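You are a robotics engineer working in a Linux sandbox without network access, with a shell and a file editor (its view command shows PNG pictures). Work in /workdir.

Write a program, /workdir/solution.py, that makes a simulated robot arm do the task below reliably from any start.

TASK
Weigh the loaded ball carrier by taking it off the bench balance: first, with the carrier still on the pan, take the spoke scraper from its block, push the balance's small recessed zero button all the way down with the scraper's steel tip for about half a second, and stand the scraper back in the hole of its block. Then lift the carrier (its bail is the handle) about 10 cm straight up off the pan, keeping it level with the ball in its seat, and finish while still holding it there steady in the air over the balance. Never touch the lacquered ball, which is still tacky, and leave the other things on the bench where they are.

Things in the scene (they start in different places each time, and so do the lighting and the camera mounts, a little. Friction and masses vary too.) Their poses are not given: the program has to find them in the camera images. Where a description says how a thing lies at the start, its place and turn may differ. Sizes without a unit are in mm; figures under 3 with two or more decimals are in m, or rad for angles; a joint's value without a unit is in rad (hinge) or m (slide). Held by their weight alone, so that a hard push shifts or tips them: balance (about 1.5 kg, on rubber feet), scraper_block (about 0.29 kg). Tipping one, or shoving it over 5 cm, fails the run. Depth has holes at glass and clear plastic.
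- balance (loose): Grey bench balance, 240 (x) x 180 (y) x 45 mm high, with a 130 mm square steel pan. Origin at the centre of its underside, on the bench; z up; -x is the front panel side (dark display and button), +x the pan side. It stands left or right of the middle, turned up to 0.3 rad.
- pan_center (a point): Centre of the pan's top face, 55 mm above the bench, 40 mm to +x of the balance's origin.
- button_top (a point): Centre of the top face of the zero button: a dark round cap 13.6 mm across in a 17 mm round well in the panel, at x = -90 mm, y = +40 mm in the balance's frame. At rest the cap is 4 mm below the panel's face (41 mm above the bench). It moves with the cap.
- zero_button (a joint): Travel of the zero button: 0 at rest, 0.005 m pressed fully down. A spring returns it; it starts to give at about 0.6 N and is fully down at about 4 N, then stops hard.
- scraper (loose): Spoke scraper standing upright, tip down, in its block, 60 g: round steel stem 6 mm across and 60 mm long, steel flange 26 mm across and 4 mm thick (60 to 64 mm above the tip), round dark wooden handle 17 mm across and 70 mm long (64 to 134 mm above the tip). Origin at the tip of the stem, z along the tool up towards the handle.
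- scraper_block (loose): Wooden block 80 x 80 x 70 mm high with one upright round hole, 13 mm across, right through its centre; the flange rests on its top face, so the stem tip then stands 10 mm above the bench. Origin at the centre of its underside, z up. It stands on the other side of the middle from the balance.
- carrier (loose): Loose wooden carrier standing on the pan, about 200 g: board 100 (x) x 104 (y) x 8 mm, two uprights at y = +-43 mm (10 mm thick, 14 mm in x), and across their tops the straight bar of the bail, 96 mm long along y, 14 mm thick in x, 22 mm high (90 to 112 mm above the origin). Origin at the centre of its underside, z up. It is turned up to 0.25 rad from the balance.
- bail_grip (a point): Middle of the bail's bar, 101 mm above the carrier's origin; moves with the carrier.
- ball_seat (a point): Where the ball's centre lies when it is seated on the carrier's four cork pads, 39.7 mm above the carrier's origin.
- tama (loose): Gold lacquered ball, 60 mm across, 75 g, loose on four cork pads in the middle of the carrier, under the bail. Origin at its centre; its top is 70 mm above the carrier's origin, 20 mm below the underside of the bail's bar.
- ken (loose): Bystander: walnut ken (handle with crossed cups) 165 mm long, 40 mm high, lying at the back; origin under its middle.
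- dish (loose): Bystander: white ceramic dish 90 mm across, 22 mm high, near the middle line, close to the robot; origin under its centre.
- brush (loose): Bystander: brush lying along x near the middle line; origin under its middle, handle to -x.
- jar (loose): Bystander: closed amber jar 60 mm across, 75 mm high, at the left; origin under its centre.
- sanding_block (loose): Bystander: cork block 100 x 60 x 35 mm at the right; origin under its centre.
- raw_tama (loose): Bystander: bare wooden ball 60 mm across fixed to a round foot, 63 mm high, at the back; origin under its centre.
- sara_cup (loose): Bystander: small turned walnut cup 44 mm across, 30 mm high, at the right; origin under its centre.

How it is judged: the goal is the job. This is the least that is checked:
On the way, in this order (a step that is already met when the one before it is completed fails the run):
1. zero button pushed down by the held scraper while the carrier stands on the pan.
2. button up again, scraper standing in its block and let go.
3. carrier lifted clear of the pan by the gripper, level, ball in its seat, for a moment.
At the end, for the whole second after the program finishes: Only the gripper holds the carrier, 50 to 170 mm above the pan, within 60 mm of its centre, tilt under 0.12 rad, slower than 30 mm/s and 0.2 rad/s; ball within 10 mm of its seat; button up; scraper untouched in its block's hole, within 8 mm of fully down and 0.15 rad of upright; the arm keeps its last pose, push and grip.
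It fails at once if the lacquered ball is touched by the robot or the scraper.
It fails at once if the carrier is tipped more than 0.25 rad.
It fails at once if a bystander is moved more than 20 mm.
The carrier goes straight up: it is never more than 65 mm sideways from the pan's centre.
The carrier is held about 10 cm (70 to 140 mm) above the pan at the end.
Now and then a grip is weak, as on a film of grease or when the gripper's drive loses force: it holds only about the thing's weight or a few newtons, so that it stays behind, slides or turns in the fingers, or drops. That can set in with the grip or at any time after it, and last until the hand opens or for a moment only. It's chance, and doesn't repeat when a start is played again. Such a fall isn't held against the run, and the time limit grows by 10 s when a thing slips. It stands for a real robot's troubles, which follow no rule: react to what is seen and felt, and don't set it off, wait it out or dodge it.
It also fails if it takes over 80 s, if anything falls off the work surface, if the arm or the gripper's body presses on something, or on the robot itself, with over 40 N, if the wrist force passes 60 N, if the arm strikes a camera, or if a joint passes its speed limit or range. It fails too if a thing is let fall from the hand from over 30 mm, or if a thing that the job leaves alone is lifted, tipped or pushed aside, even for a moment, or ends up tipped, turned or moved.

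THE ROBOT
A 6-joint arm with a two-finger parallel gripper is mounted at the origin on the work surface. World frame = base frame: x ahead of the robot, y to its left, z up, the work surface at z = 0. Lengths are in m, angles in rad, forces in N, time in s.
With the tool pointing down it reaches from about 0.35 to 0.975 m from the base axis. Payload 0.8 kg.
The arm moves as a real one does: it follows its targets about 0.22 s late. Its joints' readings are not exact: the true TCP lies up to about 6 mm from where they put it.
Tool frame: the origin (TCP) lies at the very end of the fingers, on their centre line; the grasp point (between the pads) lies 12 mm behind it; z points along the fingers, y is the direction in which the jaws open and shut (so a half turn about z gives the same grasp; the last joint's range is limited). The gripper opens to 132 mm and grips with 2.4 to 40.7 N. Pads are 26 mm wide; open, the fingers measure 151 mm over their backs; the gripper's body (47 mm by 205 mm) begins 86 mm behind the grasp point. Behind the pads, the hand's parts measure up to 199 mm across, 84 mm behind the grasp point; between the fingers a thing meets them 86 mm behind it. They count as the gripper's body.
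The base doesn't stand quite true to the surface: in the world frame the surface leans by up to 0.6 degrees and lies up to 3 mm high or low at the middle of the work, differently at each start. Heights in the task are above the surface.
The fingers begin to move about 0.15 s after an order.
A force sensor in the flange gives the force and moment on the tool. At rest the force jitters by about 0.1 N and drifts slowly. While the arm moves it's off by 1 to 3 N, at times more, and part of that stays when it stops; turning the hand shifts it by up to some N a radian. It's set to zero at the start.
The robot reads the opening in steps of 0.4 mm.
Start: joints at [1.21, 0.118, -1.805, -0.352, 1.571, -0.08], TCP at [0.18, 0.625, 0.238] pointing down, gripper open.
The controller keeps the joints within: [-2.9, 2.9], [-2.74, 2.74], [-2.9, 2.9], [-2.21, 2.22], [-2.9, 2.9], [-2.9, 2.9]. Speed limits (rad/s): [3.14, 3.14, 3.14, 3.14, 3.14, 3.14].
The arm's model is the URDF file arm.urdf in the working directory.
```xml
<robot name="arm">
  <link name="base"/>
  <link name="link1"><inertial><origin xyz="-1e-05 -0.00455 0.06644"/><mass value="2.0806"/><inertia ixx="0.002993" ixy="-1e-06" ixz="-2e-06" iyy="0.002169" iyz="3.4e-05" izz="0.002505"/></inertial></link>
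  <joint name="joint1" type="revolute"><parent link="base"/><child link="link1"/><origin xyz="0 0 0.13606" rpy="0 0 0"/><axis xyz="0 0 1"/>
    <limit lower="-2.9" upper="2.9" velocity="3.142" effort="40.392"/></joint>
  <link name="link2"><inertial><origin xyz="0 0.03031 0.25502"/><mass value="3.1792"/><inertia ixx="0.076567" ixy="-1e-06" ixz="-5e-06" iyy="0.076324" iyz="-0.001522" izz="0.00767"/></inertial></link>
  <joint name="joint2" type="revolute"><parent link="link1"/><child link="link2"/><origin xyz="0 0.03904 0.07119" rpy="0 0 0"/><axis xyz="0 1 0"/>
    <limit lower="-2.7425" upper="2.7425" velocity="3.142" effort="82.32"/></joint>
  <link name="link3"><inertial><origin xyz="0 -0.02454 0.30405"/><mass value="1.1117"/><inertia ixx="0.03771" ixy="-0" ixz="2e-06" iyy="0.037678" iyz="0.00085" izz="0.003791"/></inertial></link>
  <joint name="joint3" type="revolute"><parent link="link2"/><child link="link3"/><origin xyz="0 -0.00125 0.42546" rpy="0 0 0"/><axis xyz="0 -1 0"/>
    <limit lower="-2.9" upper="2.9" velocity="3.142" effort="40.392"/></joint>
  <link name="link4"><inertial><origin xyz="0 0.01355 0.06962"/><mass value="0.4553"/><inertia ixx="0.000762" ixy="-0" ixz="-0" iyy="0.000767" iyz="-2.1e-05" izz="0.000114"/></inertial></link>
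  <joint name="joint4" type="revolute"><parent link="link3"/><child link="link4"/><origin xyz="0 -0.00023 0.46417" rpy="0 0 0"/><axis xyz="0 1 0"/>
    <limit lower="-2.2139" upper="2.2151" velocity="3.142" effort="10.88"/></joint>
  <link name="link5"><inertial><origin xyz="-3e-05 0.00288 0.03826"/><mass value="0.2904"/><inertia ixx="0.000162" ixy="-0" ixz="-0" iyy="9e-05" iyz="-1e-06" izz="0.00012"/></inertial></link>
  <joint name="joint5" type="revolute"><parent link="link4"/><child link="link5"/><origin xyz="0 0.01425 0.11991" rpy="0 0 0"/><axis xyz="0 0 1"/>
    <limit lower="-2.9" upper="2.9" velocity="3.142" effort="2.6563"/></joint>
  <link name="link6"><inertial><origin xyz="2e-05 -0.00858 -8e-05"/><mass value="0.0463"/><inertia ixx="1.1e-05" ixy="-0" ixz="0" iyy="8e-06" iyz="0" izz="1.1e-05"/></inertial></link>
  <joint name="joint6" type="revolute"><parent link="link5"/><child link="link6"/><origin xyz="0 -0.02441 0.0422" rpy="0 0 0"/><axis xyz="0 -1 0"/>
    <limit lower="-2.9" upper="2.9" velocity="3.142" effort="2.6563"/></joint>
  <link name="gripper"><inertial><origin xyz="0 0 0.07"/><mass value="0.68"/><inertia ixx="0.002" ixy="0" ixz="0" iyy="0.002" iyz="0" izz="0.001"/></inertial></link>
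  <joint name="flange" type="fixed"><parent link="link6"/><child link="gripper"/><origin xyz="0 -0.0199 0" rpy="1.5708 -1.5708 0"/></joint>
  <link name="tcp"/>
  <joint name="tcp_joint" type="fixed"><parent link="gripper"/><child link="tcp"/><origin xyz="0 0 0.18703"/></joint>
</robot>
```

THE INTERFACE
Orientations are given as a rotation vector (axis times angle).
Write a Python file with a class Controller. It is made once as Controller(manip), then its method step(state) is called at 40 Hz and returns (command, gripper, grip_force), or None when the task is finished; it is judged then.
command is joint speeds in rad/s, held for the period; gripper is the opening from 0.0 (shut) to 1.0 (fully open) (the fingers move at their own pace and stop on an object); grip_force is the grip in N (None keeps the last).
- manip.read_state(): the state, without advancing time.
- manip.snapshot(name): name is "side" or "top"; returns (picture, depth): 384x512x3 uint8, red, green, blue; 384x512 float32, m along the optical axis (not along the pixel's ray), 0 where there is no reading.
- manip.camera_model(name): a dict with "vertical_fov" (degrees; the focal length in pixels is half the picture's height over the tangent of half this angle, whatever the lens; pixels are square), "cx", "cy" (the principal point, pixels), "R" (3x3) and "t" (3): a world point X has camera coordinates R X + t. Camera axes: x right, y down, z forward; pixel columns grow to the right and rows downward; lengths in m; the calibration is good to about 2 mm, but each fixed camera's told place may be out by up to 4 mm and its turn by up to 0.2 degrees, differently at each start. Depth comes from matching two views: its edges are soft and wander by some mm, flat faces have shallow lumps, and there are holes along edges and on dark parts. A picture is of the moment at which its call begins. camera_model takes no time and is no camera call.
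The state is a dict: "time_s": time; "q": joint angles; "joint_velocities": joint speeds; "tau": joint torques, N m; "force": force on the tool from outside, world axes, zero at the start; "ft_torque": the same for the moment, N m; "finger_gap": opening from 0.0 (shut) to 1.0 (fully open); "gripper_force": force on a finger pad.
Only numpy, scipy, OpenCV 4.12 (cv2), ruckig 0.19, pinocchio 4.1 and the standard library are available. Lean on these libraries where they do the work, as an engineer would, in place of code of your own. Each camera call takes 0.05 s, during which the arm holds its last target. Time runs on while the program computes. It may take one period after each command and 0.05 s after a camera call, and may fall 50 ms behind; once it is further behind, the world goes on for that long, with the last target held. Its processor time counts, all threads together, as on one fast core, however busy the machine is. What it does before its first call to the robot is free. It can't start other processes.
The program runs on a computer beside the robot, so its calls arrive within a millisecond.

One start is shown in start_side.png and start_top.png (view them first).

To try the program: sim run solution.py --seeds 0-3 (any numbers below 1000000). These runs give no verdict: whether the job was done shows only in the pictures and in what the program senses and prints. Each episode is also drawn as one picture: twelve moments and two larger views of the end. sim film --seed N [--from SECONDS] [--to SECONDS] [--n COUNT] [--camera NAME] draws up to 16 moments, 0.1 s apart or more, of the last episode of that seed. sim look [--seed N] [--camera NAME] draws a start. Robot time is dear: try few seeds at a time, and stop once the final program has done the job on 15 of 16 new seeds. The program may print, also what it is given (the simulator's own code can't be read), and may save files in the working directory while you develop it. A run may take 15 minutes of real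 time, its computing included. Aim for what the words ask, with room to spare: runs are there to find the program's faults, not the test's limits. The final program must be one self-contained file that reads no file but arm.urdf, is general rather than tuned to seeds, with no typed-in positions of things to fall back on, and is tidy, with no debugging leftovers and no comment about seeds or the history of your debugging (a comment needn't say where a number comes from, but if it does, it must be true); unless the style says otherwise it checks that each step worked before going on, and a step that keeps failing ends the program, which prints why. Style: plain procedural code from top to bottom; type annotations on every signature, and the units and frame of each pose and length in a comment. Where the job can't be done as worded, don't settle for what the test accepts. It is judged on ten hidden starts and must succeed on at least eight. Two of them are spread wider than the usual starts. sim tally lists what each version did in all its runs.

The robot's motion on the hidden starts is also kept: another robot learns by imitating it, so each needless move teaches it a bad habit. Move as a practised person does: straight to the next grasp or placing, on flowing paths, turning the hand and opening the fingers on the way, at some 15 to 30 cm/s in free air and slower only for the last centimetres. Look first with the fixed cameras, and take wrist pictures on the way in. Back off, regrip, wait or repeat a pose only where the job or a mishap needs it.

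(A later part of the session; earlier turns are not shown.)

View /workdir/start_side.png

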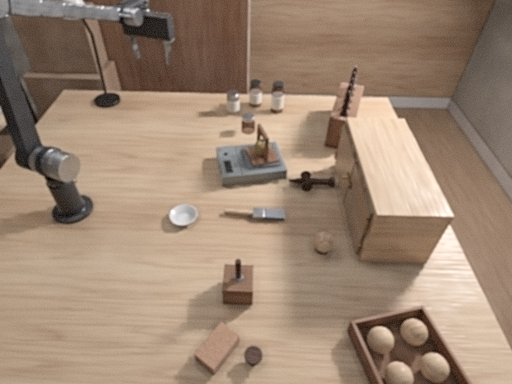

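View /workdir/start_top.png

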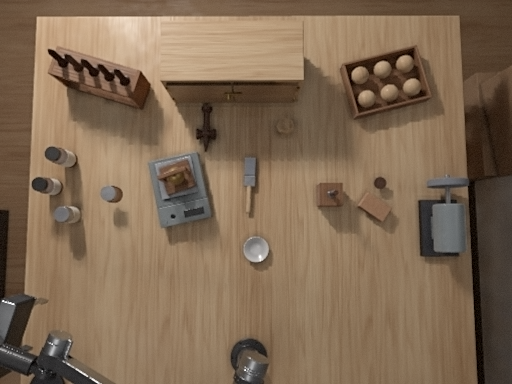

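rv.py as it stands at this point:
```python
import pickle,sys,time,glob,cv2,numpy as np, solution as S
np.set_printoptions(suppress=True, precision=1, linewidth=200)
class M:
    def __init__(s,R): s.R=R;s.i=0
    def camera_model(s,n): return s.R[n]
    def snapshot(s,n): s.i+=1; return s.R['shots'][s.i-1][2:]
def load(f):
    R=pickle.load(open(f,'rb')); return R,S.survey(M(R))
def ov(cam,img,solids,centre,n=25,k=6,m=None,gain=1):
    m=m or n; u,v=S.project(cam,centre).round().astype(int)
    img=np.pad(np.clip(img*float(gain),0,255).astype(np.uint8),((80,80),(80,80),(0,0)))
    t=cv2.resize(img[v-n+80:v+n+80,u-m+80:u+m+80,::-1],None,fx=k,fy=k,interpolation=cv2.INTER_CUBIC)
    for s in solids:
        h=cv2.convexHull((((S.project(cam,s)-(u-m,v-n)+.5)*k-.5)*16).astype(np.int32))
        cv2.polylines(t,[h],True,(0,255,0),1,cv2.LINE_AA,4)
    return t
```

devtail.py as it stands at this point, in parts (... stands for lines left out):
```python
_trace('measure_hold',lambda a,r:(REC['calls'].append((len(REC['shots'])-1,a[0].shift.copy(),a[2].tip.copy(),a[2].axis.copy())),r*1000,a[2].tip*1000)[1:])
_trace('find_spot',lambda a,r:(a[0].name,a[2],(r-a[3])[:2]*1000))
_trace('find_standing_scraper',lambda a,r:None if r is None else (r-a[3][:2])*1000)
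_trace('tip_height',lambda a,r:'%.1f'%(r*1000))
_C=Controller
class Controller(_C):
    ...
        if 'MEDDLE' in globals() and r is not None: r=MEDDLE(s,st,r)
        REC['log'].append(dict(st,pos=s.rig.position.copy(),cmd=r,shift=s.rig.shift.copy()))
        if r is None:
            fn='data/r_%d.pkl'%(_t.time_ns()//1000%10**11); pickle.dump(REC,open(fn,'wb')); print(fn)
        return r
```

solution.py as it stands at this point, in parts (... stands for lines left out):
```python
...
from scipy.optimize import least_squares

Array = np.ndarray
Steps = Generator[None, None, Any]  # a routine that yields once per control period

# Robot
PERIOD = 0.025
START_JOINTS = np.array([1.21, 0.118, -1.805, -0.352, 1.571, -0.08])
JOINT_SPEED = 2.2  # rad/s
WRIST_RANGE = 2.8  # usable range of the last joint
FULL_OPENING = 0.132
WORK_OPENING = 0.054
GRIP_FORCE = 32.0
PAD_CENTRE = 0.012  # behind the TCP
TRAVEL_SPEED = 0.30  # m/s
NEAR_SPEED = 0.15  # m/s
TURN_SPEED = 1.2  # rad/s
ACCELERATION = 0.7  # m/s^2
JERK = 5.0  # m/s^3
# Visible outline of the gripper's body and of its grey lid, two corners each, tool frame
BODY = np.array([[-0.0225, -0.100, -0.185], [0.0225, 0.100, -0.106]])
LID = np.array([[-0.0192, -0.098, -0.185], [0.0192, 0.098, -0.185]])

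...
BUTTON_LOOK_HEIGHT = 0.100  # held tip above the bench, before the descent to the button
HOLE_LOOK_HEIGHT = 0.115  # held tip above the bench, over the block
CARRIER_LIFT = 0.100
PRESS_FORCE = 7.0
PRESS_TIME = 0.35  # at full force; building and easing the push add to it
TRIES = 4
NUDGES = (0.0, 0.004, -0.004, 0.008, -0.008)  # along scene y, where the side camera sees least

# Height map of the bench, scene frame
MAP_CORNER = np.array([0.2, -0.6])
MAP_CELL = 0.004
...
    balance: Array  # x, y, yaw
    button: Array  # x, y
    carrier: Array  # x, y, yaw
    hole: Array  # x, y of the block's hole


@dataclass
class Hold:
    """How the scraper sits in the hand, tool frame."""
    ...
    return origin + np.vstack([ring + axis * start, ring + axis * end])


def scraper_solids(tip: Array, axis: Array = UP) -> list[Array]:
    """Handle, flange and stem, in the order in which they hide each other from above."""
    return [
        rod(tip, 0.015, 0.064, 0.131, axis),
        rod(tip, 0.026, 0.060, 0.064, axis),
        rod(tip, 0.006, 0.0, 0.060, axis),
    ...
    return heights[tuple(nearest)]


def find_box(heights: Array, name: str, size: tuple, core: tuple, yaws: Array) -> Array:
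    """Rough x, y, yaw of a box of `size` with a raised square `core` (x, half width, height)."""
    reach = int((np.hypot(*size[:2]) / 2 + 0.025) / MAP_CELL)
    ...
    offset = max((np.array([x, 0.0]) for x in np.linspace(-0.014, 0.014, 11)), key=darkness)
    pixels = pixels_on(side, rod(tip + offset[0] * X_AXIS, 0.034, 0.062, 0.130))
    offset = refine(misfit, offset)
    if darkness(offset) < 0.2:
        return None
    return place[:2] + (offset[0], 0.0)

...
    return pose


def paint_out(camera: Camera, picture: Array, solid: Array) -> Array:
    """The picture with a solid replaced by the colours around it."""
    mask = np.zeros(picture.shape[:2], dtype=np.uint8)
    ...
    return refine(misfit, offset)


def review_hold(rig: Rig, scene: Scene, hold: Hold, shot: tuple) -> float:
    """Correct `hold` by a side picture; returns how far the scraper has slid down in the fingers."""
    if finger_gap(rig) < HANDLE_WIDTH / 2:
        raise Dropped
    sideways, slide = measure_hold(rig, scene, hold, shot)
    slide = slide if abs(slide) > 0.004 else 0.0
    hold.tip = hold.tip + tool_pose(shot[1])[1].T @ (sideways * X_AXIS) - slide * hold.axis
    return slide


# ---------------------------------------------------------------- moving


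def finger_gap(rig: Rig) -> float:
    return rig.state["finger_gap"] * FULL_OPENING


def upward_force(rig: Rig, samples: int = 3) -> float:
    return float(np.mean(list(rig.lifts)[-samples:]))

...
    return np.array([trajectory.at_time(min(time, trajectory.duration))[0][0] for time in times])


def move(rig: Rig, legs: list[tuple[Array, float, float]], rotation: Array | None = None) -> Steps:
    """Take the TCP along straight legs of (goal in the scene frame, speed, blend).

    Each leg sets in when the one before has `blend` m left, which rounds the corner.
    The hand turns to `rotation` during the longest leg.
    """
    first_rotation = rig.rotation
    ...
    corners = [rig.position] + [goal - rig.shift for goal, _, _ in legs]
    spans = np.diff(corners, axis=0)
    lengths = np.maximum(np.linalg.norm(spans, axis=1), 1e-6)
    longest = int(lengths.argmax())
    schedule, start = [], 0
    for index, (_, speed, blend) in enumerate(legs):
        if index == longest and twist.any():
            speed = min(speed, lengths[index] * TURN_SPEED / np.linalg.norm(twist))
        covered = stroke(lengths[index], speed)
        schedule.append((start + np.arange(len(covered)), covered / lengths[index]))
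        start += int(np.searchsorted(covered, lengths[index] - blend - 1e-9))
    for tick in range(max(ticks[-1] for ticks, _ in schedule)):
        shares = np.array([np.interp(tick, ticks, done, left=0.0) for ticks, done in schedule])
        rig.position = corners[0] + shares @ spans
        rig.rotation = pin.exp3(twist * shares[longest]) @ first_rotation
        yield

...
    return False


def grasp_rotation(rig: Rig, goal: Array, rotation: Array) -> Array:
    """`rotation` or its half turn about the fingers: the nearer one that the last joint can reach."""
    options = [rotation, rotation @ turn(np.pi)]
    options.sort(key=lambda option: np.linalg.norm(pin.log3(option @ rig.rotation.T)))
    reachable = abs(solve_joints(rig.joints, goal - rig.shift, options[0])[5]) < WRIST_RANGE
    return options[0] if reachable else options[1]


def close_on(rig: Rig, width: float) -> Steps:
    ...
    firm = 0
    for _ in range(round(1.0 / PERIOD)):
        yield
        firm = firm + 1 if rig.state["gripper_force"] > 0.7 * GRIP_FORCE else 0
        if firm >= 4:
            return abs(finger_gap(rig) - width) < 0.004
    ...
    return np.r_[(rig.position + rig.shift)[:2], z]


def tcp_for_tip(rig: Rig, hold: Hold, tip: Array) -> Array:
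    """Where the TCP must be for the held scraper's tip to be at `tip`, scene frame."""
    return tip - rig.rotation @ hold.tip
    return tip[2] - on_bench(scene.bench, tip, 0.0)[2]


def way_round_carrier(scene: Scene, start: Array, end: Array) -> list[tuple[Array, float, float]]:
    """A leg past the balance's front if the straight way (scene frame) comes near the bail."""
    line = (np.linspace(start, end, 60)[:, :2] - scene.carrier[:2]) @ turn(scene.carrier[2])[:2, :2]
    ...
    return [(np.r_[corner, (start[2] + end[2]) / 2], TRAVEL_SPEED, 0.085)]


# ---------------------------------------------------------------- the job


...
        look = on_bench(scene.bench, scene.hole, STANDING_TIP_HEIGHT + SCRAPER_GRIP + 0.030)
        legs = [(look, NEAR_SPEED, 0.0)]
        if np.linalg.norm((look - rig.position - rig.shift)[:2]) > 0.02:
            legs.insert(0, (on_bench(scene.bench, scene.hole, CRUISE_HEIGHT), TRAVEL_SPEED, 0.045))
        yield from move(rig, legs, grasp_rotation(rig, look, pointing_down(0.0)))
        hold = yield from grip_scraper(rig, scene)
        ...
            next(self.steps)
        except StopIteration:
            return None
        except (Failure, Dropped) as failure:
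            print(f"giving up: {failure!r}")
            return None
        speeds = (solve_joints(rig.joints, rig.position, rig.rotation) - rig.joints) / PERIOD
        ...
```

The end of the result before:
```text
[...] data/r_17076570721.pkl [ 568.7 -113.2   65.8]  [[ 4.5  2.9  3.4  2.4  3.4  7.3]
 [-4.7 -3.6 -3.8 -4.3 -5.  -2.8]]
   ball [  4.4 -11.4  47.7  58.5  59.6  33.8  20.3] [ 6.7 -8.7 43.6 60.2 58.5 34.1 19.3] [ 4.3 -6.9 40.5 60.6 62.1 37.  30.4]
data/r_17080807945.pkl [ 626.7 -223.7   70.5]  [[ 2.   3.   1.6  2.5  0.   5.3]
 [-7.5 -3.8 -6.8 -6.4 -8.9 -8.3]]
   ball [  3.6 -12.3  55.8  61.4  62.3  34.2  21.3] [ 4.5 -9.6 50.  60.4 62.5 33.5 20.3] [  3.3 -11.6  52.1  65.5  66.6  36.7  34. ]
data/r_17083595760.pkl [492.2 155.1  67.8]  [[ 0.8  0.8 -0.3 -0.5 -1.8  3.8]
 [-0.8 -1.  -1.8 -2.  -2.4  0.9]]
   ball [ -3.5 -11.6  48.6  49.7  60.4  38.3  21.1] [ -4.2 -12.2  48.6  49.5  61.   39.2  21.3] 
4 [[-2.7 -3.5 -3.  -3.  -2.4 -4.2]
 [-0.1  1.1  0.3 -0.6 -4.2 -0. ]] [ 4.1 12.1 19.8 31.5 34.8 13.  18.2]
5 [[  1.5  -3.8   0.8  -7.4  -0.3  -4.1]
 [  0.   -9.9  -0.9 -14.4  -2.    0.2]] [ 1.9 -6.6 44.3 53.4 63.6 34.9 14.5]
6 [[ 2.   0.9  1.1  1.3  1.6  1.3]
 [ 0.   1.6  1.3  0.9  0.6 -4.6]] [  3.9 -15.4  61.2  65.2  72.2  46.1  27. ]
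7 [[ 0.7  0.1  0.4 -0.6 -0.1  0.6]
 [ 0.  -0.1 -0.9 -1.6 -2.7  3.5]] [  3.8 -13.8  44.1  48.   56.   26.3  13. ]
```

```bash
cd /workdir; cat > t11.py <<'E'
from rv import *
from solution import *
def look(cam,pic,origin,yaw):
    g=np.array(grid(.044,23)); board=origin+np.c_[g,np.full(len(g),.008)]@turn(yaw).T
    g=np.array(grid(.028,15)); g=g[np.hypot(*g.T)<.028]; ball=origin+.0397*UP+g@cam.rotation[:2]
    uv=project(cam,np.vstack([board,ball])).astype(np.float32)[None]
    v=cv2.remap(pic,uv,None,cv2.INTER_LINEAR)[0].astype(float)+5
    v=np.log(v); v-=v.mean(0); l=v.mean(1,keepdims=True); v=(l+3*(v-l)).ravel(); return v/np.linalg.norm(v)
for f in sorted(glob.glob('data/r_*'))[:3]:
    R,sc=load(f); sh=R['shots']; o=on_bench(sc.bench,sc.carrier,.055)
    for nm,T in(('start',sh[1]),('closed',sh[-3])):
        t=look(sc.side,T[2],o,sc.carrier[2]); d=tool_pose(sh[-2][1]['q'])[0]-tool_pose(sh[-3][1]['q'])[0]
        r=max((look(sc.side,sh[-2][2],o+d+(x,0,z),sc.carrier[2])@t,x*1000,z*1000) for x in np.arange(-6,7,2)/1000 for z in np.arange(-24,9,2)/1000)
        print(nm,np.array(r)*(100,1,1))
E
python3 t11.py
```

```text
start [91.  0.  4.]
closed [91.1  0.   4. ]
start [92.5  2.   4. ]
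closed [91.4  0.   4. ]
start [95.6  0.   0. ]
closed [94.8  0.   2. ]
```

```bash
cd /workdir; cat > edit.py <<'E'
import re
s=open('solution.py').read()
def rep(a,b):
    global s
    assert s.count(a)==1,(s.count(a),a); s=s.replace(a,b)
def between(a,b,new):
    global s
    i=s.index(a); j=s.index(b,i); s=s[:i]+new+s[j:]
rep('''WRIST_RANGE = 2.8  # usable range of the last joint
''','''JOINT_RANGE = np.array([2.8, 2.6, 2.8, 2.1, 2.8, 2.8])  # rad either way, short of the limits
''')
rep('PAD_CENTRE = 0.012  # behind the TCP\n','PAD_WIDTH = 0.026\n')
rep('JERK = 5.0  # m/s^3\n','''JERK = 5.0  # m/s^3
LIFT_LEAN = 0.006  # outwards; joint friction draws the hand this far in as it starts to rise
''')
between('PRESS_FORCE = 7.0','# Height map','''TURNING_HEIGHT = 0.270  # TCP above the bench while a fallen scraper is turned upright
PRESS_FORCE = 7.0
PRESS_TIME = 0.2  # counted at full force; the arm's lag in letting off adds about 0.3 s
TRIES = 4
# Aims tried in turn after a miss: x, y in the scene frame; mostly along y, where the side camera sees least
NUDGES = 0.001 * np.array([(0, 0), (0, 4.5), (0, -4.5), (4, 0), (-4, 0), (0, 9), (0, -9), (4, 5), (-4, -5)])

''')
rep('''    hole: Array  # x, y of the block's hole
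''','''    hole: Array  # x, y of the block's hole
    block_shift: Array = field(default_factory=lambda: np.zeros(3))  # scene minus arm frame, at the block
    balance_shift: Array = field(default_factory=lambda: np.zeros(3))  # the same at the balance
''')
rep('''def scraper_solids(tip: Array, axis: Array = UP) -> list[Array]:
    """Handle, flange and stem, in the order in which they hide each other from above."""
    return [
        rod(tip, 0.015, 0.064, 0.131, axis),''','''def scraper_solids(tip: Array, axis: Array = UP) -> list[Array]:
    """Handle (less its shiny end), flange and stem, in the order in which they hide each other."""
    return [
        rod(tip, 0.016, 0.061, 0.124, axis),''')
rep('''def find_box(''','''def height_at(heights: Array, points: Array) -> Array:
    """The height map's value under points of the scene frame."""
    cells = np.round((points[..., :2] - MAP_CORNER) / MAP_CELL).astype(int)
    cells = np.clip(cells, 0, np.array(MAP_SHAPE) - 1)
    return heights[cells[..., 0], cells[..., 1]]


def find_box(''')
rep('''    if darkness(offset) < 0.2:
        return None''','''    if darkness(offset) < 0.2 or abs(offset[1]) > 0.018:
        return None''')
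rep('''def paint_out(''','''def match_carrier(scene: Scene, picture: Array, origin: Array, yaw: float, start: Array) -> tuple[float, float]:
    """Compare board and ball, expected at `origin`, with how they looked at `start` (x, y, yaw) at first.

    Returns the likeness (1 at best) and how far they have sunk below `origin` (m, scene frame).
    """
    board = np.c_[grid(0.044, 23), np.full(23 * 23, 0.008)]
    ball = np.array([spot for spot in grid(0.028, 15) if np.hypot(*spot) < 0.028])
    ball = 0.0397 * UP + ball @ scene.side.rotation[:2]

    def looks(image: Array, place: Array, angle: float) -> Array:
        pixels = project(scene.side, place + np.vstack([board @ turn(angle).T, ball])).astype(np.float32)
        colours = np.log(cv2.remap(image, pixels[None], None, cv2.INTER_LINEAR)[0] + 5.0)
        colours -= colours.mean(axis=0)
        colours = (3 * colours - 2 * colours.mean(axis=1, keepdims=True)).ravel()
        return colours / np.linalg.norm(colours)

    first = looks(scene.side.background, on_bench(scene.bench, start, PAN_HEIGHT), start[2])
    return max(
        (float(looks(picture, origin + (x, 0.0, -sunk), yaw) @ first), float(sunk))
        for x in (-0.003, 0.0, 0.003) for sunk in np.arange(-4, 13) * 0.002
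    )


def lying_scraper(scene: Scene, pose: Array) -> tuple[Array, Array]:
    """Tip and axis (scene frame) of the scraper lying with its handle's middle at `pose` (x, y, yaw)."""
    along = turn(pose[2])[:, 0]
    tip, flange, butt = (on_bench(scene.bench, pose[:2] + along[:2] * s, 0.0) for s in (-0.099, -0.037, 0.035))
    for point, radius in ((tip, 0.003), (flange, 0.013), (butt, HANDLE_WIDTH / 2)):
        under = np.median(height_at(scene.heights, rod(point, 0.010)))
        point[2] += radius + (under - 0.002 if under > 0.012 else 0.0)
    flange[2] = max(flange[2], np.interp(0.062, (0.0, 0.134), (tip[2], butt[2])))
    axis = (butt - flange) / np.linalg.norm(butt - flange)
    return flange - 0.062 * axis, axis


def find_fallen_scraper(scene: Scene, picture: Array, depth: Array) -> tuple[Array, Array]:
    """Tip and axis (scene frame) of the scraper, found as a dark bar that was not there at the start."""
    top = scene.top
    ground = np.moveaxis(np.indices(MAP_SHAPE), 0, -1) * MAP_CELL + MAP_CORNER
    level = ground @ scene.bench[:2] + scene.bench[2] + ndimage.median_filter(scene.heights, 3) + 0.010
    pixels = project(top, np.dstack([ground, level])).astype(np.float32)
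    ratio = ((picture.mean(axis=2) + 5) / (top.background.mean(axis=2) + 5)).astype(np.float32)
    darkened = np.clip(1 - cv2.remap(ratio, pixels, None, cv2.INTER_LINEAR) / np.median(ratio), 0, 1)
    tall = ndimage.maximum_filter(height_map(point_cloud(top, depth), scene.bench), 9) > 0.19
    x, y = np.mgrid[-10:11, -10:11] * MAP_CELL
    bars = []
    for yaw in np.arange(16) * np.pi / 16:
        along, across = np.abs(x * np.cos(yaw) + y * np.sin(yaw)), np.abs(y * np.cos(yaw) - x * np.sin(yaw))
        bar, flanks = (along < 0.034) & (across < 0.006), (along < 0.034) & (np.abs(across - 0.017) < 0.005)
        scores = cv2.filter2D(darkened, -1, bar / bar.sum() - flanks / flanks.sum()) * ~tall
        bars.append((scores.max(), *ground[np.unravel_index(scores.argmax(), MAP_SHAPE)], yaw))
    score, *pose = max(bars)
    if score < 0.15:
        raise Failure("the fallen scraper is not to be seen")
    both_ways = [np.array(pose), np.array(pose) + (0.0, 0.0, np.pi)]
    near = pixels_on(top, np.vstack([lying_scraper(scene, way)[0] + 0.02 * CIRCLE for way in both_ways]))

    def misfit(guess: Array) -> Array:
        return misfit_on_background(top, picture, scraper_solids(*lying_scraper(scene, guess)), near)

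    fits = [refine(misfit, way, np.array([0.002, 0.002, 0.04])) for way in both_ways]
    return lying_scraper(scene, best_of(misfit, fits))


def paint_out(''')
between('def review_hold(','# ---------------------------------------------------------------- moving','''def review_hold(rig: Rig, scene: Scene, hold: Hold, shot: tuple) -> float:
    """Correct `hold` by a side picture; returns how far the scraper has slid down in the fingers."""
    if finger_gap(rig) < HANDLE_WIDTH / 2:
        raise Dropped
    sideways, slide = measure_hold(rig, scene, hold, shot)
    slide = slide if abs(slide) > 0.005 else 0.0
    correction = tool_pose(shot[1])[1].T @ (sideways * X_AXIS) - slide * hold.axis
    hold.tip = hold.tip + correction * (1, 0, 1)  # the jaws keep it centred along tool y
    return slide


''')
rep('''def upward_force(''','''def grips_firmly(rig: Rig) -> bool:
    return rig.state["gripper_force"] > 0.7 * GRIP_FORCE


def upward_force(''')
rep('firm + 1 if rig.state["gripper_force"] > 0.7 * GRIP_FORCE else 0','firm + 1 if grips_firmly(rig) else 0')
rep('def move(rig: Rig, legs: list[tuple[Array, float, float]], rotation','def move(rig: Rig, legs: list[Leg], rotation')
rep('Steps = Gen','Leg = tuple[Array, float, float]  # TCP goal (m, scene frame), speed (m/s), blend (m)\nSteps = Gen')
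rep('along straight legs of (goal in the scene frame, speed, blend).','along straight legs.')
rep('during the longest leg.','during the leg that goes furthest sideways.')
rep('longest = int(lengths.argmax())','turning = int(np.hypot(*spans[:, :2].T).argmax())')
rep('index == longest','index == turning')
rep('pin.exp3(twist * shares[longest]) @ first_rotation','pin.exp3(twist * ease(np.interp(tick, schedule[turning][0][[0, -1]], (0, 1)))) @ first_rotation')
rep('for tick in range(max(ticks[-1] for ticks, _ in schedule)):','for tick in range(1, max(ticks[-1] for ticks, _ in schedule) + 1):')
rep('''    reachable = abs(solve_joints(rig.joints, goal - rig.shift, options[0])[5]) < WRIST_RANGE
    return options[0] if reachable else options[1]
''','''    return options[0] if follow(rig.joints, goal - rig.shift, options[0]) is not None else options[1]
''')
rep('''def grasp_rotation(''','''def follow(joints: Array, position: Array, rotation: Array) -> Array | None:
    """The joint angles after a straight move to a tool pose (arm frame); None if it passes a limit."""
    start, first_rotation = tool_pose(joints)
    twist = pin.log3(rotation @ first_rotation.T)
    for share in np.linspace(0.125, 1.0, 8):
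        joints = solve_joints(joints, start + share * (position - start), pin.exp3(share * twist) @ first_rotation)
        if (np.abs(joints) > JOINT_RANGE).any() or abs(np.sin(joints[4])) < 0.3:
            return None
    return joints


def hand_is_clear(scene: Scene, joints: Array, shift: Array) -> bool:
    """Whether the gripper's body and the wrist stay above the things on the bench."""
    position, rotation = tool_pose(joints)
    face = np.array([(x, y, -0.096) for x in (-0.03, 0.0, 0.03) for y in np.linspace(-0.11, 0.11, 12)])
    body = position + np.vstack([face, face - 0.045 * UP, face - 0.09 * UP]) @ rotation.T
    wrist = np.linspace(DATA.oMi[4].translation, DATA.oMi[6].translation, 6)
    points = np.vstack([body, *(rod(point, 0.09, -0.045, -0.045) for point in wrist)]) + shift
    above = points[:, 2] - points[:, :2] @ scene.bench[:2] - scene.bench[2]
    return bool((above > height_at(ndimage.maximum_filter(scene.heights, 5), points) + 0.005).all())


def grasp_rotation(''')
rep('''def tcp_for_tip(''','''def lift_off(rig: Rig, z: float, speed: float, blend: float = 0.0) -> list[Leg]:
    """Legs that raise what is held straight up to TCP height `z` (scene frame) after a descent."""
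    here = rig.position + rig.shift
    leaning = here + LIFT_LEAN * np.r_[here[:2] / np.hypot(*here[:2]), 0.0]
    return [(leaning, speed, LIFT_LEAN), (np.r_[leaning[:2], z], speed, blend)]


def tcp_for_tip(''')
rep('-> list[tuple[Array, float, float]]:','-> list[Leg]:')
between('# ---------------------------------------------------------------- the job','class Controller','''# ---------------------------------------------------------------- the scraper


def grip_scraper(rig: Rig, scene: Scene) -> Steps:
    """From just above the grip, centre the hand on the standing scraper and shut it; a Hold or None."""
    yield from settle(rig)
    locate_hand(rig, scene, take_picture(rig, scene.top), take_picture(rig, scene.side))
    scene.block_shift = rig.shift
    tip = on_bench(scene.bench, scene.hole, STANDING_TIP_HEIGHT)
    yield from move(rig, [(tip + SCRAPER_GRIP * UP, NEAR_SPEED, 0.0)])
    yield from wait(0.1)
    if not (yield from close_on(rig, HANDLE_WIDTH)):
        return None
    return hold_of(rig, tip, UP)


def hold_of(rig: Rig, tip: Array, axis: Array) -> Hold:
    """The Hold just taken on a scraper that lay at `tip` along `axis`, scene frame."""
    position, rotation = tool_pose(rig.state["q"])
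    centred = np.array([1.0, 0.0, 1.0])
    along = rotation.T @ axis * centred
    return Hold(rotation.T @ (tip - position - rig.shift) * centred, along / np.linalg.norm(along))


def take_scraper(rig: Rig, scene: Scene) -> Steps:
    """Draw the scraper out of its block; returns its Hold."""
    rig.opening = WORK_OPENING
    for _ in range(TRIES):
        look = on_bench(scene.bench, scene.hole, STANDING_TIP_HEIGHT + SCRAPER_GRIP + 0.030)
        above = on_bench(scene.bench, scene.hole, CRUISE_HEIGHT)
        rotation = grasp_rotation(rig, look, pointing_down(0.0))
        legs = [(look, NEAR_SPEED, 0.0)]
        if np.linalg.norm((look - rig.position - rig.shift)[:2]) > 0.02:
            legs.insert(0, (above, TRAVEL_SPEED, 0.045))
        yield from move(rig, legs, rotation)
        hold = yield from grip_scraper(rig, scene)
        if hold is None:
            print("no firm grip on the scraper: gripping again")
            yield from let_go(rig)
            continue
        drawn = tcp_for_tip(rig, hold, on_bench(scene.bench, scene.hole, HOLE_LOOK_HEIGHT))
        yield from move(rig, lift_off(rig, drawn[2], TRAVEL_SPEED))
        slide = review_hold(rig, scene, replace(hold), take_picture(rig, scene.side))
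        if slide < 0.010 and grips_firmly(rig):
            return hold
        print("the scraper is slipping: setting it back for a new grip")
        yield from stand_scraper(rig, scene, hold)
    raise Failure("the scraper cannot be gripped firmly")


def push_down(rig: Rig, scene: Scene, hold: Hold, place: Array) -> Steps:
    """Press with the tip at `place` (x, y, scene frame); True if the button went fully down under it."""
    free = upward_force(rig, 8)
    panel = tcp_for_tip(rig, hold, on_bench(scene.bench, place, PANEL_HEIGHT))
    slack = -hold.tip @ hold.axis - 0.064  # it can slide up until its flange meets the fingertips
    deepest = panel - (0.024 + slack) * UP
    first_touch = tip_height(rig, scene, hold)
    for _ in lower(rig, deepest, (panel[2] + 0.004, deepest[2], 0.016), free + 4.0):
        if upward_force(rig) < free + 1.5:
            first_touch = tip_height(rig, scene, hold)
        yield
    held = 0.0
    for _ in range(round(2.0 / PERIOD)):
        force = upward_force(rig) - free
        held += PERIOD if force > PRESS_FORCE - 1.5 else 0.0
        if held > PRESS_TIME:
            springy = first_touch - tip_height(rig, scene, hold) > 0.0015
            review_hold(rig, scene, hold, take_picture(rig, scene.side))
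            return tip_height(rig, scene, hold) < BUTTON_DOWN_HEIGHT + (0.006 if springy else 0.003)
        rig.position = rig.position - UP * np.clip(0.002 * (PRESS_FORCE - force), -0.01, 0.01) * PERIOD
        yield
    if finger_gap(rig) < HANDLE_WIDTH / 2:
        raise Dropped
    return False


def press_button(rig: Rig, scene: Scene, hold: Hold) -> Steps:
    """Carry the scraper to the balance and push the zero button down; ends with the tip on it."""
    above = tcp_for_tip(rig, hold, on_bench(scene.bench, scene.button, BUTTON_LOOK_HEIGHT))
    yield from move(rig, way_round_carrier(scene, rig.position + rig.shift, above) + [(above, TRAVEL_SPEED, 0.0)])
    for attempt, nudge in enumerate(NUDGES):
        yield from settle(rig)
        top_shot, side_shot = take_picture(rig, scene.top), take_picture(rig, scene.side)
        locate_hand(rig, scene, top_shot, side_shot)
        scene.balance_shift = rig.shift
        if attempt == 0:
            # The empty hole shows where the stem stood more sharply than the standing scraper did.
            rim = on_bench(scene.bench, scene.hole, BLOCK_HEIGHT)
            error = find_spot(scene.top, top_shot[0], "block's hole", rim, 0.013, 0.012)[1] - scene.hole[1]
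            scene.hole[1] += error
            hold.tip = hold.tip + rig.rotation.T @ (error * Y_AXIS)
        review_hold(rig, scene, hold, side_shot)
        if (yield from push_down(rig, scene, hold, scene.button + nudge)):
            return
        print("the button did not go down: aiming again")
        above = tcp_for_tip(rig, hold, on_bench(scene.bench, scene.button, PANEL_HEIGHT + 0.030))
        yield from move(rig, lift_off(rig, above[2], NEAR_SPEED))
    raise Failure("the zero button cannot be pushed down")


def carry_to_block(rig: Rig, scene: Scene, hold: Hold) -> Steps:
    """From the button, bring the scraper back over its hole."""
    above = tcp_for_tip(rig, hold, on_bench(scene.bench, scene.hole, HOLE_LOOK_HEIGHT))
    rig.shift = scene.block_shift
    legs = lift_off(rig, above[2], TRAVEL_SPEED, 0.035)
    yield from move(rig, legs + way_round_carrier(scene, legs[-1][0], above) + [(above, TRAVEL_SPEED, 0.0)])


def stand_scraper(rig: Rig, scene: Scene, hold: Hold) -> Steps:
    """From above the block, put the stem down the hole and let go."""
    for nudge in NUDGES:
        yield from settle(rig)
        shot = take_picture(rig, scene.side)
        review_hold(rig, scene, hold, shot)
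        rim = on_bench(scene.bench, scene.hole, BLOCK_HEIGHT)
        moved = find_spot(scene.side, shot[0], "block's hole", rim, 0.013, 0.009)[0] - scene.hole[0]
        scene.hole[0] += moved / 2 if abs(moved) < 0.004 else moved  # shading shifts each sighting a little
        entry = tcp_for_tip(rig, hold, on_bench(scene.bench, scene.hole + nudge, BLOCK_HEIGHT))
        seated = entry - (BLOCK_HEIGHT - STANDING_TIP_HEIGHT - 0.001) * UP
        stop_force = upward_force(rig, 8) + 3.5
        blocked = yield from lower(rig, seated, (entry[2] + 0.004, entry[2] - 0.012, 0.028), stop_force)
        if blocked:
            yield from wait(0.35)
            if upward_force(rig) < stop_force - 1.5:  # it only grazed the rim
                entry[2] = rig.position[2] + rig.shift[2]
                blocked = yield from lower(rig, seated, (entry[2], entry[2] - 0.015, 0.028), stop_force)
        if not blocked or tip_height(rig, scene, hold) < STANDING_TIP_HEIGHT + 0.020:
            yield from wait(0.15)
            yield from let_go(rig)
            if not sight_standing_scraper(rig, scene):
                raise Dropped
            return
        print("the stem missed the hole: aiming again")
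        yield from move(rig, lift_off(rig, entry[2] + 0.035, NEAR_SPEED))
    raise Failure("the scraper's stem does not go into the hole")


def sight_standing_scraper(rig: Rig, scene: Scene) -> bool:
    """Whether the scraper stands in its block; if so, its place there is noted."""
    place = find_standing_scraper(scene.side, take_picture(rig, scene.side)[0], scene.bench, scene.hole)
    if place is not None:
        scene.hole = place
    return place is not None


def step_aside(rig: Rig, scene: Scene, place: Array) -> Steps:
    """Raise the empty hand and take it to `place` (x, y, scene frame), out of the top camera's way."""
    aside = on_bench(scene.bench, place, TURNING_HEIGHT)
    legs = [(straight_up(rig, aside[2]), TRAVEL_SPEED, 0.05), (aside, TRAVEL_SPEED, 0.0)]
    yield from move(rig, legs, grasp_rotation(rig, aside, pointing_down(0.0)))
    yield from settle(rig, 0.01)


def plan_rescue(rig: Rig, scene: Scene, tip: Array, axis: Array) -> tuple[Array, Array, Array]:
    """Grip point (scene frame) and tool orientations for picking the lying scraper up and standing it.

    The hand leans towards the handle's end for the grip, so that it leans the other way
    by the rest of a right angle once the scraper is upright.
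    """
    jaws = np.cross(UP, axis) / np.linalg.norm(np.cross(UP, axis))
    upright = pin.Quaternion.FromTwoVectors(axis, UP).matrix()
    plans = []
    for lean in (0.8, 0.45, 0.1):
        fingers = np.cos(lean) * np.cross(jaws, axis) - np.sin(lean) * axis
        grip = tip + 0.085 * axis + (PAD_WIDTH / 2 * np.sin(lean) - 0.009) * UP
        high = on_bench(scene.bench, grip, TURNING_HEIGHT)
        over_block = on_bench(scene.bench, scene.hole, TURNING_HEIGHT)
        seated = on_bench(scene.bench, scene.hole, STANDING_TIP_HEIGHT + 0.085)
        for sign in (1, -1):
            pick = np.column_stack([np.cross(sign * jaws, fingers), sign * jaws, fingers])
            back = -upright @ fingers
            for bearing in (0.0, np.pi / 2, np.pi):  # of the lean over the block; never at the side camera
                stand = turn(bearing - np.arctan2(back[1], back[0])) @ upright @ pick
                joints, travel = rig.joints, 0.0
                for goal, rotation in ((high, pick), (grip, pick), (high, pick), (over_block, stand), (seated, stand)):
                    reached = follow(joints, goal - rig.shift, rotation)
                    if reached is None or not hand_is_clear(scene, reached, rig.shift):
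                        break
                    joints, travel = reached, travel + np.abs(reached - joints).max()
                else:
                    plans.append((travel + bearing, grip, pick, stand))
        if plans:
            return min(plans, key=lambda plan: plan[0])[1:]
    raise Failure("the fallen scraper lies where the hand cannot take it")


def rescue_scraper(rig: Rig, scene: Scene) -> Steps:
    """After a drop, see to it that the scraper stands in its block again."""
    yield from let_go(rig)
    here = rig.position + rig.shift
    if np.linalg.norm(here[:2] - scene.hole) < 0.04 and sight_standing_scraper(rig, scene):
        return
    yield from step_aside(rig, scene, np.array([0.28, np.copysign(0.42, here[1])]))
    if sight_standing_scraper(rig, scene):
        return
    tip, axis = find_fallen_scraper(scene, *rig.manip.snapshot("top"))
    for _ in range(TRIES):
        before = tip
        tip, axis = find_fallen_scraper(scene, *rig.manip.snapshot("top"))
        if np.linalg.norm(tip - before) < 0.003:
            break
        yield from wait(0.7)  # still rolling
    rig.shift = scene.block_shift
    grip, pick, stand = plan_rescue(rig, scene, tip, axis)
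    high = on_bench(scene.bench, grip, TURNING_HEIGHT)
    rig.opening = 0.040
    yield from move(rig, [(high, TRAVEL_SPEED, 0.0), (grip + 0.04 * UP, TRAVEL_SPEED, 0.0)], pick)
    yield from settle(rig)
    if (yield from lower(rig, grip, (grip[2] + 0.010, grip[2], 0.02), upward_force(rig, 8) + 3.5)):
        yield from move(rig, [(straight_up(rig, tool_pose(rig.state["q"])[0][2] + rig.shift[2]), NEAR_SPEED, 0.0)])
    yield from settle(rig, 0.0015)
    if not (yield from close_on(rig, HANDLE_WIDTH)):
        raise Dropped
    hold = hold_of(rig, tip, axis)
    above = on_bench(scene.bench, scene.hole, HOLE_LOOK_HEIGHT) - stand @ hold.tip
    legs = [(high, TRAVEL_SPEED, 0.02), (np.r_[above[:2], high[2]], TRAVEL_SPEED, 0.0), (above, NEAR_SPEED, 0.0)]
    yield from move(rig, legs, stand)
    yield from stand_scraper(rig, scene, hold)
    clear = on_bench(scene.bench, scene.hole + (0.0, 0.0), CRUISE_HEIGHT + 0.02)
    legs = [(rig.position + rig.shift - 0.04 * stand[:, 2], NEAR_SPEED, 0.01)]
    legs.append((np.r_[legs[0][0][:2], clear[2]], TRAVEL_SPEED, 0.0))
    yield from move(rig, legs)
    yield from move(rig, [(clear, TRAVEL_SPEED, 0.0)], grasp_rotation(rig, clear, pointing_down(0.0)))


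def zero_balance(rig: Rig, scene: Scene) -> Steps:
    """Press the zero button with the scraper and stand the scraper back in its block."""
    pressed = dropped = False
    for _ in range(TRIES):
        try:
            if dropped:
                yield from rescue_scraper(rig, scene)
            if not pressed:
                hold = yield from take_scraper(rig, scene)
                yield from press_button(rig, scene, hold)
                pressed = True
                yield from carry_to_block(rig, scene, hold)
                yield from stand_scraper(rig, scene, hold)
            return
        except Dropped:
            print("the scraper is out of the fingers: looking for it")
            dropped = True
    raise Failure("the scraper keeps slipping out of the fingers")


# ---------------------------------------------------------------- the carrier


def grip_bail(rig: Rig, scene: Scene, carrier: Array) -> Steps:
    """Bring the open hand down round the bail of the carrier at (x, y, yaw), scene frame."""
    rig.shift = scene.balance_shift
    grip = on_bench(scene.bench, carrier, PAN_HEIGHT + BAIL_GRIP)
    above = on_bench(scene.bench, carrier, CRUISE_HEIGHT)
    legs = [(above, TRAVEL_SPEED, 0.030), (grip, NEAR_SPEED, 0.0)]
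    if rig.position[2] + rig.shift[2] < above[2] - 0.01:
        legs.insert(0, (straight_up(rig, above[2]), TRAVEL_SPEED, 0.040))
    yield from move(rig, legs, grasp_rotation(rig, grip, pointing_down(carrier[2])))
    yield from wait(0.15)


def raise_carrier(rig: Rig, scene: Scene, carrier: Array) -> Steps:
    """Lift the gripped carrier; True if it then hangs firmly where it should."""
    start = tool_pose(rig.state["q"])[0]
    for _ in move(rig, lift_off(rig, rig.position[2] + rig.shift[2] + CARRIER_LIFT, 0.10)):
        yield
        if not grips_firmly(rig) or finger_gap(rig) < BAIL_WIDTH / 2:
            return False
    yield from settle(rig, 0.002)
    picture, joints = take_picture(rig, scene.side)
    origin = on_bench(scene.bench, carrier, PAN_HEIGHT) + tool_pose(joints)[0] - start
    likeness, sunk = match_carrier(scene, picture, origin, carrier[2], scene.carrier)
    yield
    if not grips_firmly(rig) or finger_gap(rig) < BAIL_WIDTH / 2 or sunk > 0.005:
        return False
    if likeness < 0.6:
        raise Failure("the lifted carrier does not look as it did with the ball in its seat")
    return True


def lift_carrier(rig: Rig, scene: Scene) -> Steps:
    """Lift the carrier off the pan by its bail and hold it there."""
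    carrier = scene.carrier  # x, y, yaw, scene frame
    yield from grip_bail(rig, scene, carrier)
    for _ in range(TRIES):
        grip = on_bench(scene.bench, carrier, PAN_HEIGHT + BAIL_GRIP)
        if (yield from close_on(rig, BAIL_WIDTH)) and (yield from raise_carrier(rig, scene, carrier)):
            return
        print("no firm grip on the bail: gripping again")
        if finger_gap(rig) > BAIL_WIDTH / 2:
            yield from lower(rig, grip, (grip[2] + 0.022, grip[2], 0.03), upward_force(rig, 8) + 7.0)
            yield from wait(0.2)
        stayed_in_hand = finger_gap(rig) > BAIL_WIDTH / 2
        yield from let_go(rig)
        if stayed_in_hand:
            yield from move(rig, [(grip, NEAR_SPEED, 0.0)])
            yield from settle(rig, 0.002)
            continue
        yield from step_aside(rig, scene, carrier[:2] + (0.0, np.copysign(0.20, scene.hole[1] - carrier[1])))
        carrier = find_carrier(scene.top, take_picture(rig, scene.top)[0], scene.bench, scene.balance)
        yield from grip_bail(rig, scene, carrier)
    raise Failure("the carrier cannot be held firmly")


def job(rig: Rig) -> Steps:
    scene = survey(rig.manip)
    yield from zero_balance(rig, scene)
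    yield from lift_carrier(rig, scene)
    print("balance zeroed, carrier held above the pan")


''')
rep('''except (Failure, Dropped) as failure:
            print(f"giving up: {failure!r}")''','''except Failure as failure:
            print(f"giving up: {failure}")''')
rep('scene.hole + (0.0, 0.0), CRUISE','scene.hole, CRUISE')
open('solution.py','w').write(s)
t=open('devtail.py').read()
t=t.replace("_trace('tip_height',lambda a,r:'%.1f'%(r*1000))","""_trace('match_carrier',lambda a,r:r)
_trace('find_fallen_scraper',lambda a,r:(r[0]*1000,r[1]*100))
_trace('plan_rescue',lambda a,r:(r[0]*1000,r[1][:,2]*100,r[2][:,2]*100))
_pd=push_down
def push_down(rig,scene,hold,place):
    r=yield from _pd(rig,scene,hold,place); print('%5.1f push'%NOW[0],r,'tip %.1f'%(tip_height(rig,scene,hold)*1000)); return r""")
t=t.replace("fn='data/r_%d.pkl'","W=[l['time_s'] for l in REC['log'] if l['cmd'] and l['cmd'][1]==0 and .095<l['finger_gap']<.13 and l['gripper_force']<15]; print('weak at',np.array(W)); fn='data/r_%d.pkl'")
open('devtail.py','w').write(t)
E
python3 edit.py && mkdir -p old && mv data/r_* old/ && cat solution.py devtail.py > dev.py && sim run dev.py --seeds 4-9 | grep -v "'button'"
```

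```text
seed 4: ran (22.96 s, 0.18 s of it while the program computed)
  peaks (forces smoothed over 0.04 s; joint_speed as a share of its limit): {'wrist_N': 10.55, 'joint_speed': 0.26}
  printed:
      0.0 find_standing_scraper [2.5 0. ] (11 ms)
      0.0 survey ('bal', array([ 576.,  336., -240.]), 'car', array([ 616. ,  329.5, -289.2]), 'hole', array([ 523.9, -124.1])) (439 ms)
      4.5 locate_hand [1.7 0.3 0.5] (39 ms)
      6.7 measure_hold (array([-0.6, -1.6]), array([-0.8, -0. , 72.4])) (19 ms)
      9.2 locate_hand [-2.7  1.9  0.2] (15 ms)
      9.2 find_spot ('top', "block's hole", array([-3.4,  3.2])) (15 ms)
      9.2 measure_hold (array([-0.1, -3.3]), array([ 2.4, -0. , 72.4])) (17 ms)
     11.3 measure_hold (array([-1. ,  3.9]), array([ 2.4, -0. , 72.4])) (15 ms)
     11.3 push True tip 35.0
     14.2 measure_hold (array([-1.3,  0.5]), array([ 2.4, -0. , 72.4])) (19 ms)
     14.2 find_spot ('side', "block's hole", array([ 0.4, -4.1])) (11 ms)
     16.4 find_standing_scraper [-0.5  0. ] (12 ms)
     21.6 match_carrier (0.9542513975747426, -0.002) (8 ms)
    balance zeroed, carrier held above the pan
    weak at [ 5.7 20.1]
    data/r_17652871911.pkl
seed 5: ran (21.78 s, 0.18 s of it while the program computed)
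  peaks (forces smoothed over 0.04 s; joint_speed as a share of its limit): {'wrist_N': 12.04, 'joint_speed': 0.23}
  printed:
      0.0 find_standing_scraper [-1.9  0. ] (11 ms)
      0.0 survey ('bal', array([ 548., -244., -120.]), 'car', array([ 596. , -248.6, -161.5]), 'hole', array([503.9, 312.3])) (465 ms)
      3.2 locate_hand [-1.4  3.8  1.7] (47 ms)
      5.4 measure_hold (array([ 0.4, -8.8]), array([ 0.5, -0. , 72.5])) (16 ms)
      7.9 locate_hand [ 1.1  2.6 -2.4] (19 ms)
      7.9 find_spot ('top', "block's hole", array([ 2.7, -0.2])) (11 ms)
      7.9 measure_hold (array([-0.1, -7.3]), array([ 0.3,  0. , 72.5])) (16 ms)
      9.8 measure_hold (array([0.1, 1.9]), array([ 0.3,  0. , 65.2])) (19 ms)
      9.8 push True tip 38.7
     12.7 measure_hold (array([-0.4, -1.5]), array([ 0.3,  0. , 65.2])) (15 ms)
     12.7 find_spot ('side', "block's hole", array([1.8, 2.3])) (11 ms)
     14.9 find_standing_scraper [3.5 0. ] (19 ms)
     20.4 match_carrier (0.8951197571772558, -0.004) (9 ms)
    balance zeroed, carrier held above the pan
    weak at [ 4.4 18.9]
    data/r_17649899476.pkl
seed 6: ran (22.24 s, 0.17 s of it while the program computed)
  peaks (forces smoothed over 0.04 s; joint_speed as a share of its limit): {'wrist_N': 13.05, 'joint_speed': 0.26}
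  printed:
      0.0 find_standing_scraper [-1.9  0. ] (11 ms)
      0.0 survey ('bal', array([572., 140., -60.]), 'car', array([ 607.3,  127.4, -331.2]), 'hole', array([ 586.8, -235.4])) (378 ms)
      4.9 locate_hand [1.  0.9 5.2] (51 ms)
      7.1 measure_hold (array([-0.1, -3.9]), array([-0.6, -0. , 72.5])) (24 ms)
      9.3 locate_hand [-0.9  0.7  3.5] (19 ms)
      9.3 find_spot ('top', "block's hole", array([-0.6,  1.1])) (7 ms)
      9.3 measure_hold (array([-0.1, -0.7]), array([ 0.5, -0. , 72.5])) (12 ms)
     11.2 measure_hold (array([0.2, 3. ]), array([ 0.5, -0. , 72.5])) (15 ms)
     11.2 push True tip 37.8
     13.8 measure_hold (array([-0.1,  0.9]), array([ 0.5, -0. , 72.5])) (23 ms)
     13.8 find_spot ('side', "block's hole", array([-1.9, -1.2])) (20 ms)
     16.0 find_standing_scraper [1.7 0. ] (15 ms)
     20.9 match_carrier (0.93228541496891, -0.002) (7 ms)
    balance zeroed, carrier held above the pan
    weak at [ 6.1  8.   8.   8.   8.1  8.1  8.1 19.4]
    data/r_17653961116.pkl
seed 7: ran (20.6 s, 0.17 s of it while the program computed)
  peaks (forces smoothed over 0.04 s; joint_speed as a share of its limit): {'wrist_N': 13.04, 'joint_speed': 0.21}
  printed:
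      0.0 find_standing_scraper [-0.7  0. ] (12 ms)
      0.0 survey ('bal', array([ 552., -172., -180.]), 'car', array([ 589. , -177.9, -287.7]), 'hole', array([631.4, 228.7])) (428 ms)
      3.6 locate_hand [-1.7  1.7  3.6] (27 ms)
      5.9 measure_hold (array([-0.4, -0.6]), array([-0.5, -0. , 72.5])) (16 ms)
      8.0 locate_hand [ 1.9 -0.2  3.5] (15 ms)
      8.0 find_spot ('top', "block's hole", array([-0.3,  1.6])) (11 ms)
      8.0 measure_hold (array([0.2, 2. ]), array([ 1. , -0. , 72.5])) (16 ms)
      9.6 measure_hold (array([-0.3,  1.1]), array([ 1. , -0. , 72.5])) (19 ms)
      9.6 push True tip 41.8
     12.1 measure_hold (array([0.4, 9. ]), array([ 1. , -0. , 72.5])) (15 ms)
     12.1 find_spot ('side', "block's hole", array([-0.5, -3.1])) (11 ms)
     14.2 find_standing_scraper [1. 0.] (15 ms)
     19.2 match_carrier (0.9191340283896515, -0.004) (7 ms)
    balance zeroed, carrier held above the pan
    weak at [ 4.8  6.7  6.7  6.8  6.8  6.8 17.6]
    data/r_17650046872.pkl
seed 8: ran (22.87 s, 0.14 s of it while the program computed)
  peaks (forces smoothed over 0.04 s; joint_speed as a share of its limit): {'wrist_N': 13.06, 'joint_speed': 0.28}
  printed:
      0.0 find_standing_scraper [0.9 0. ] (11 ms)
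      0.0 survey ('bal', array([452., 208., 240.]), 'car', array([493.2, 211.1,   2.9]), 'hole', array([ 490.3, -209.5])) (346 ms)
      4.7 locate_hand [4.6 0.5 5. ] (54 ms)
      6.9 measure_hold (array([-0., -5.]), array([ 0.2, -0. , 72.5])) (20 ms)
      9.3 locate_hand [1.8 0.5 3.4] (25 ms)
      9.3 find_spot ('top', "block's hole", array([-2.3,  1.5])) (23 ms)
      9.3 measure_hold (array([-0.2, -4.7]), array([ 1.6, -0. , 72.5])) (15 ms)
     11.4 measure_hold (array([-1.8,  1.1]), array([ 1.6, -0. , 72.5])) (23 ms)
     11.4 push True tip 33.4
     14.2 measure_hold (array([-0.7, -3.1]), array([ 1.6, -0. , 72.5])) (34 ms)
     14.2 find_spot ('side', "block's hole", array([-1.1,  1.4])) (15 ms)
     16.4 find_standing_scraper [-0.7  0. ] (12 ms)
     21.5 match_carrier (0.907076554456732, -0.002) (9 ms)
    balance zeroed, carrier held above the pan
    weak at [ 5.9 20. ]
    data/r_17699586752.pkl
seed 9: ran (20.77 s, 0.14 s of it while the program computed)
  peaks (forces smoothed over 0.04 s; joint_speed as a share of its limit): {'wrist_N': 11.3, 'joint_speed': 0.23}
  printed:
      0.0 find_standing_scraper [-1.7  0. ] (11 ms)
      0.0 survey ('bal', array([ 604., -164.,  180.]), 'car', array([ 643.6, -157.8,  -78.3]), 'hole', array([499.9, 273.5])) (374 ms)
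      3.3 locate_hand [3.9 4.7 3.4] (51 ms)
      5.6 measure_hold (array([ 0.1, -4.5]), array([-0.3, -0. , 72.5])) (19 ms)
      7.7 locate_hand [7.8 3.2 2.7] (23 ms)
      7.7 find_spot ('top', "block's hole", array([1.5, 2. ])) (16 ms)
      7.7 measure_hold (array([ 0.2, -5.1]), array([ 1.7, -0. , 72.5])) (16 ms)
      9.5 measure_hold (array([-0. ,  0.5]), array([ 1.7, -0. , 67.4])) (15 ms)
      9.5 push True tip 39.6
     12.0 measure_hold (array([-0.8,  1. ]), array([ 1.7, -0. , 67.4])) (19 ms)
     12.0 find_spot ('side', "block's hole", array([ 0.5, -0.5])) (19 ms)
     14.2 find_standing_scraper [2.5 0. ] (8 ms)
     19.4 match_carrier (0.9262380658146157, -0.004) (11 ms)
    balance zeroed, carrier held above the pan
    weak at [ 4.5 17.9]
    data/r_17693759649.pkl
seed 4 drawn, picture: /workdir/pics/film_20_4.png
seed 5 drawn, picture: /workdir/pics/film_20_5.png
seed 6 drawn, picture: /workdir/pics/film_20_6.png
seed 7 drawn, picture: /workdir/pics/film_20_7.png
seed 8 drawn, picture: /workdir/pics/film_20_8.png
seed 9 drawn, picture: /workdir/pics/film_20_9.png
6 run
```

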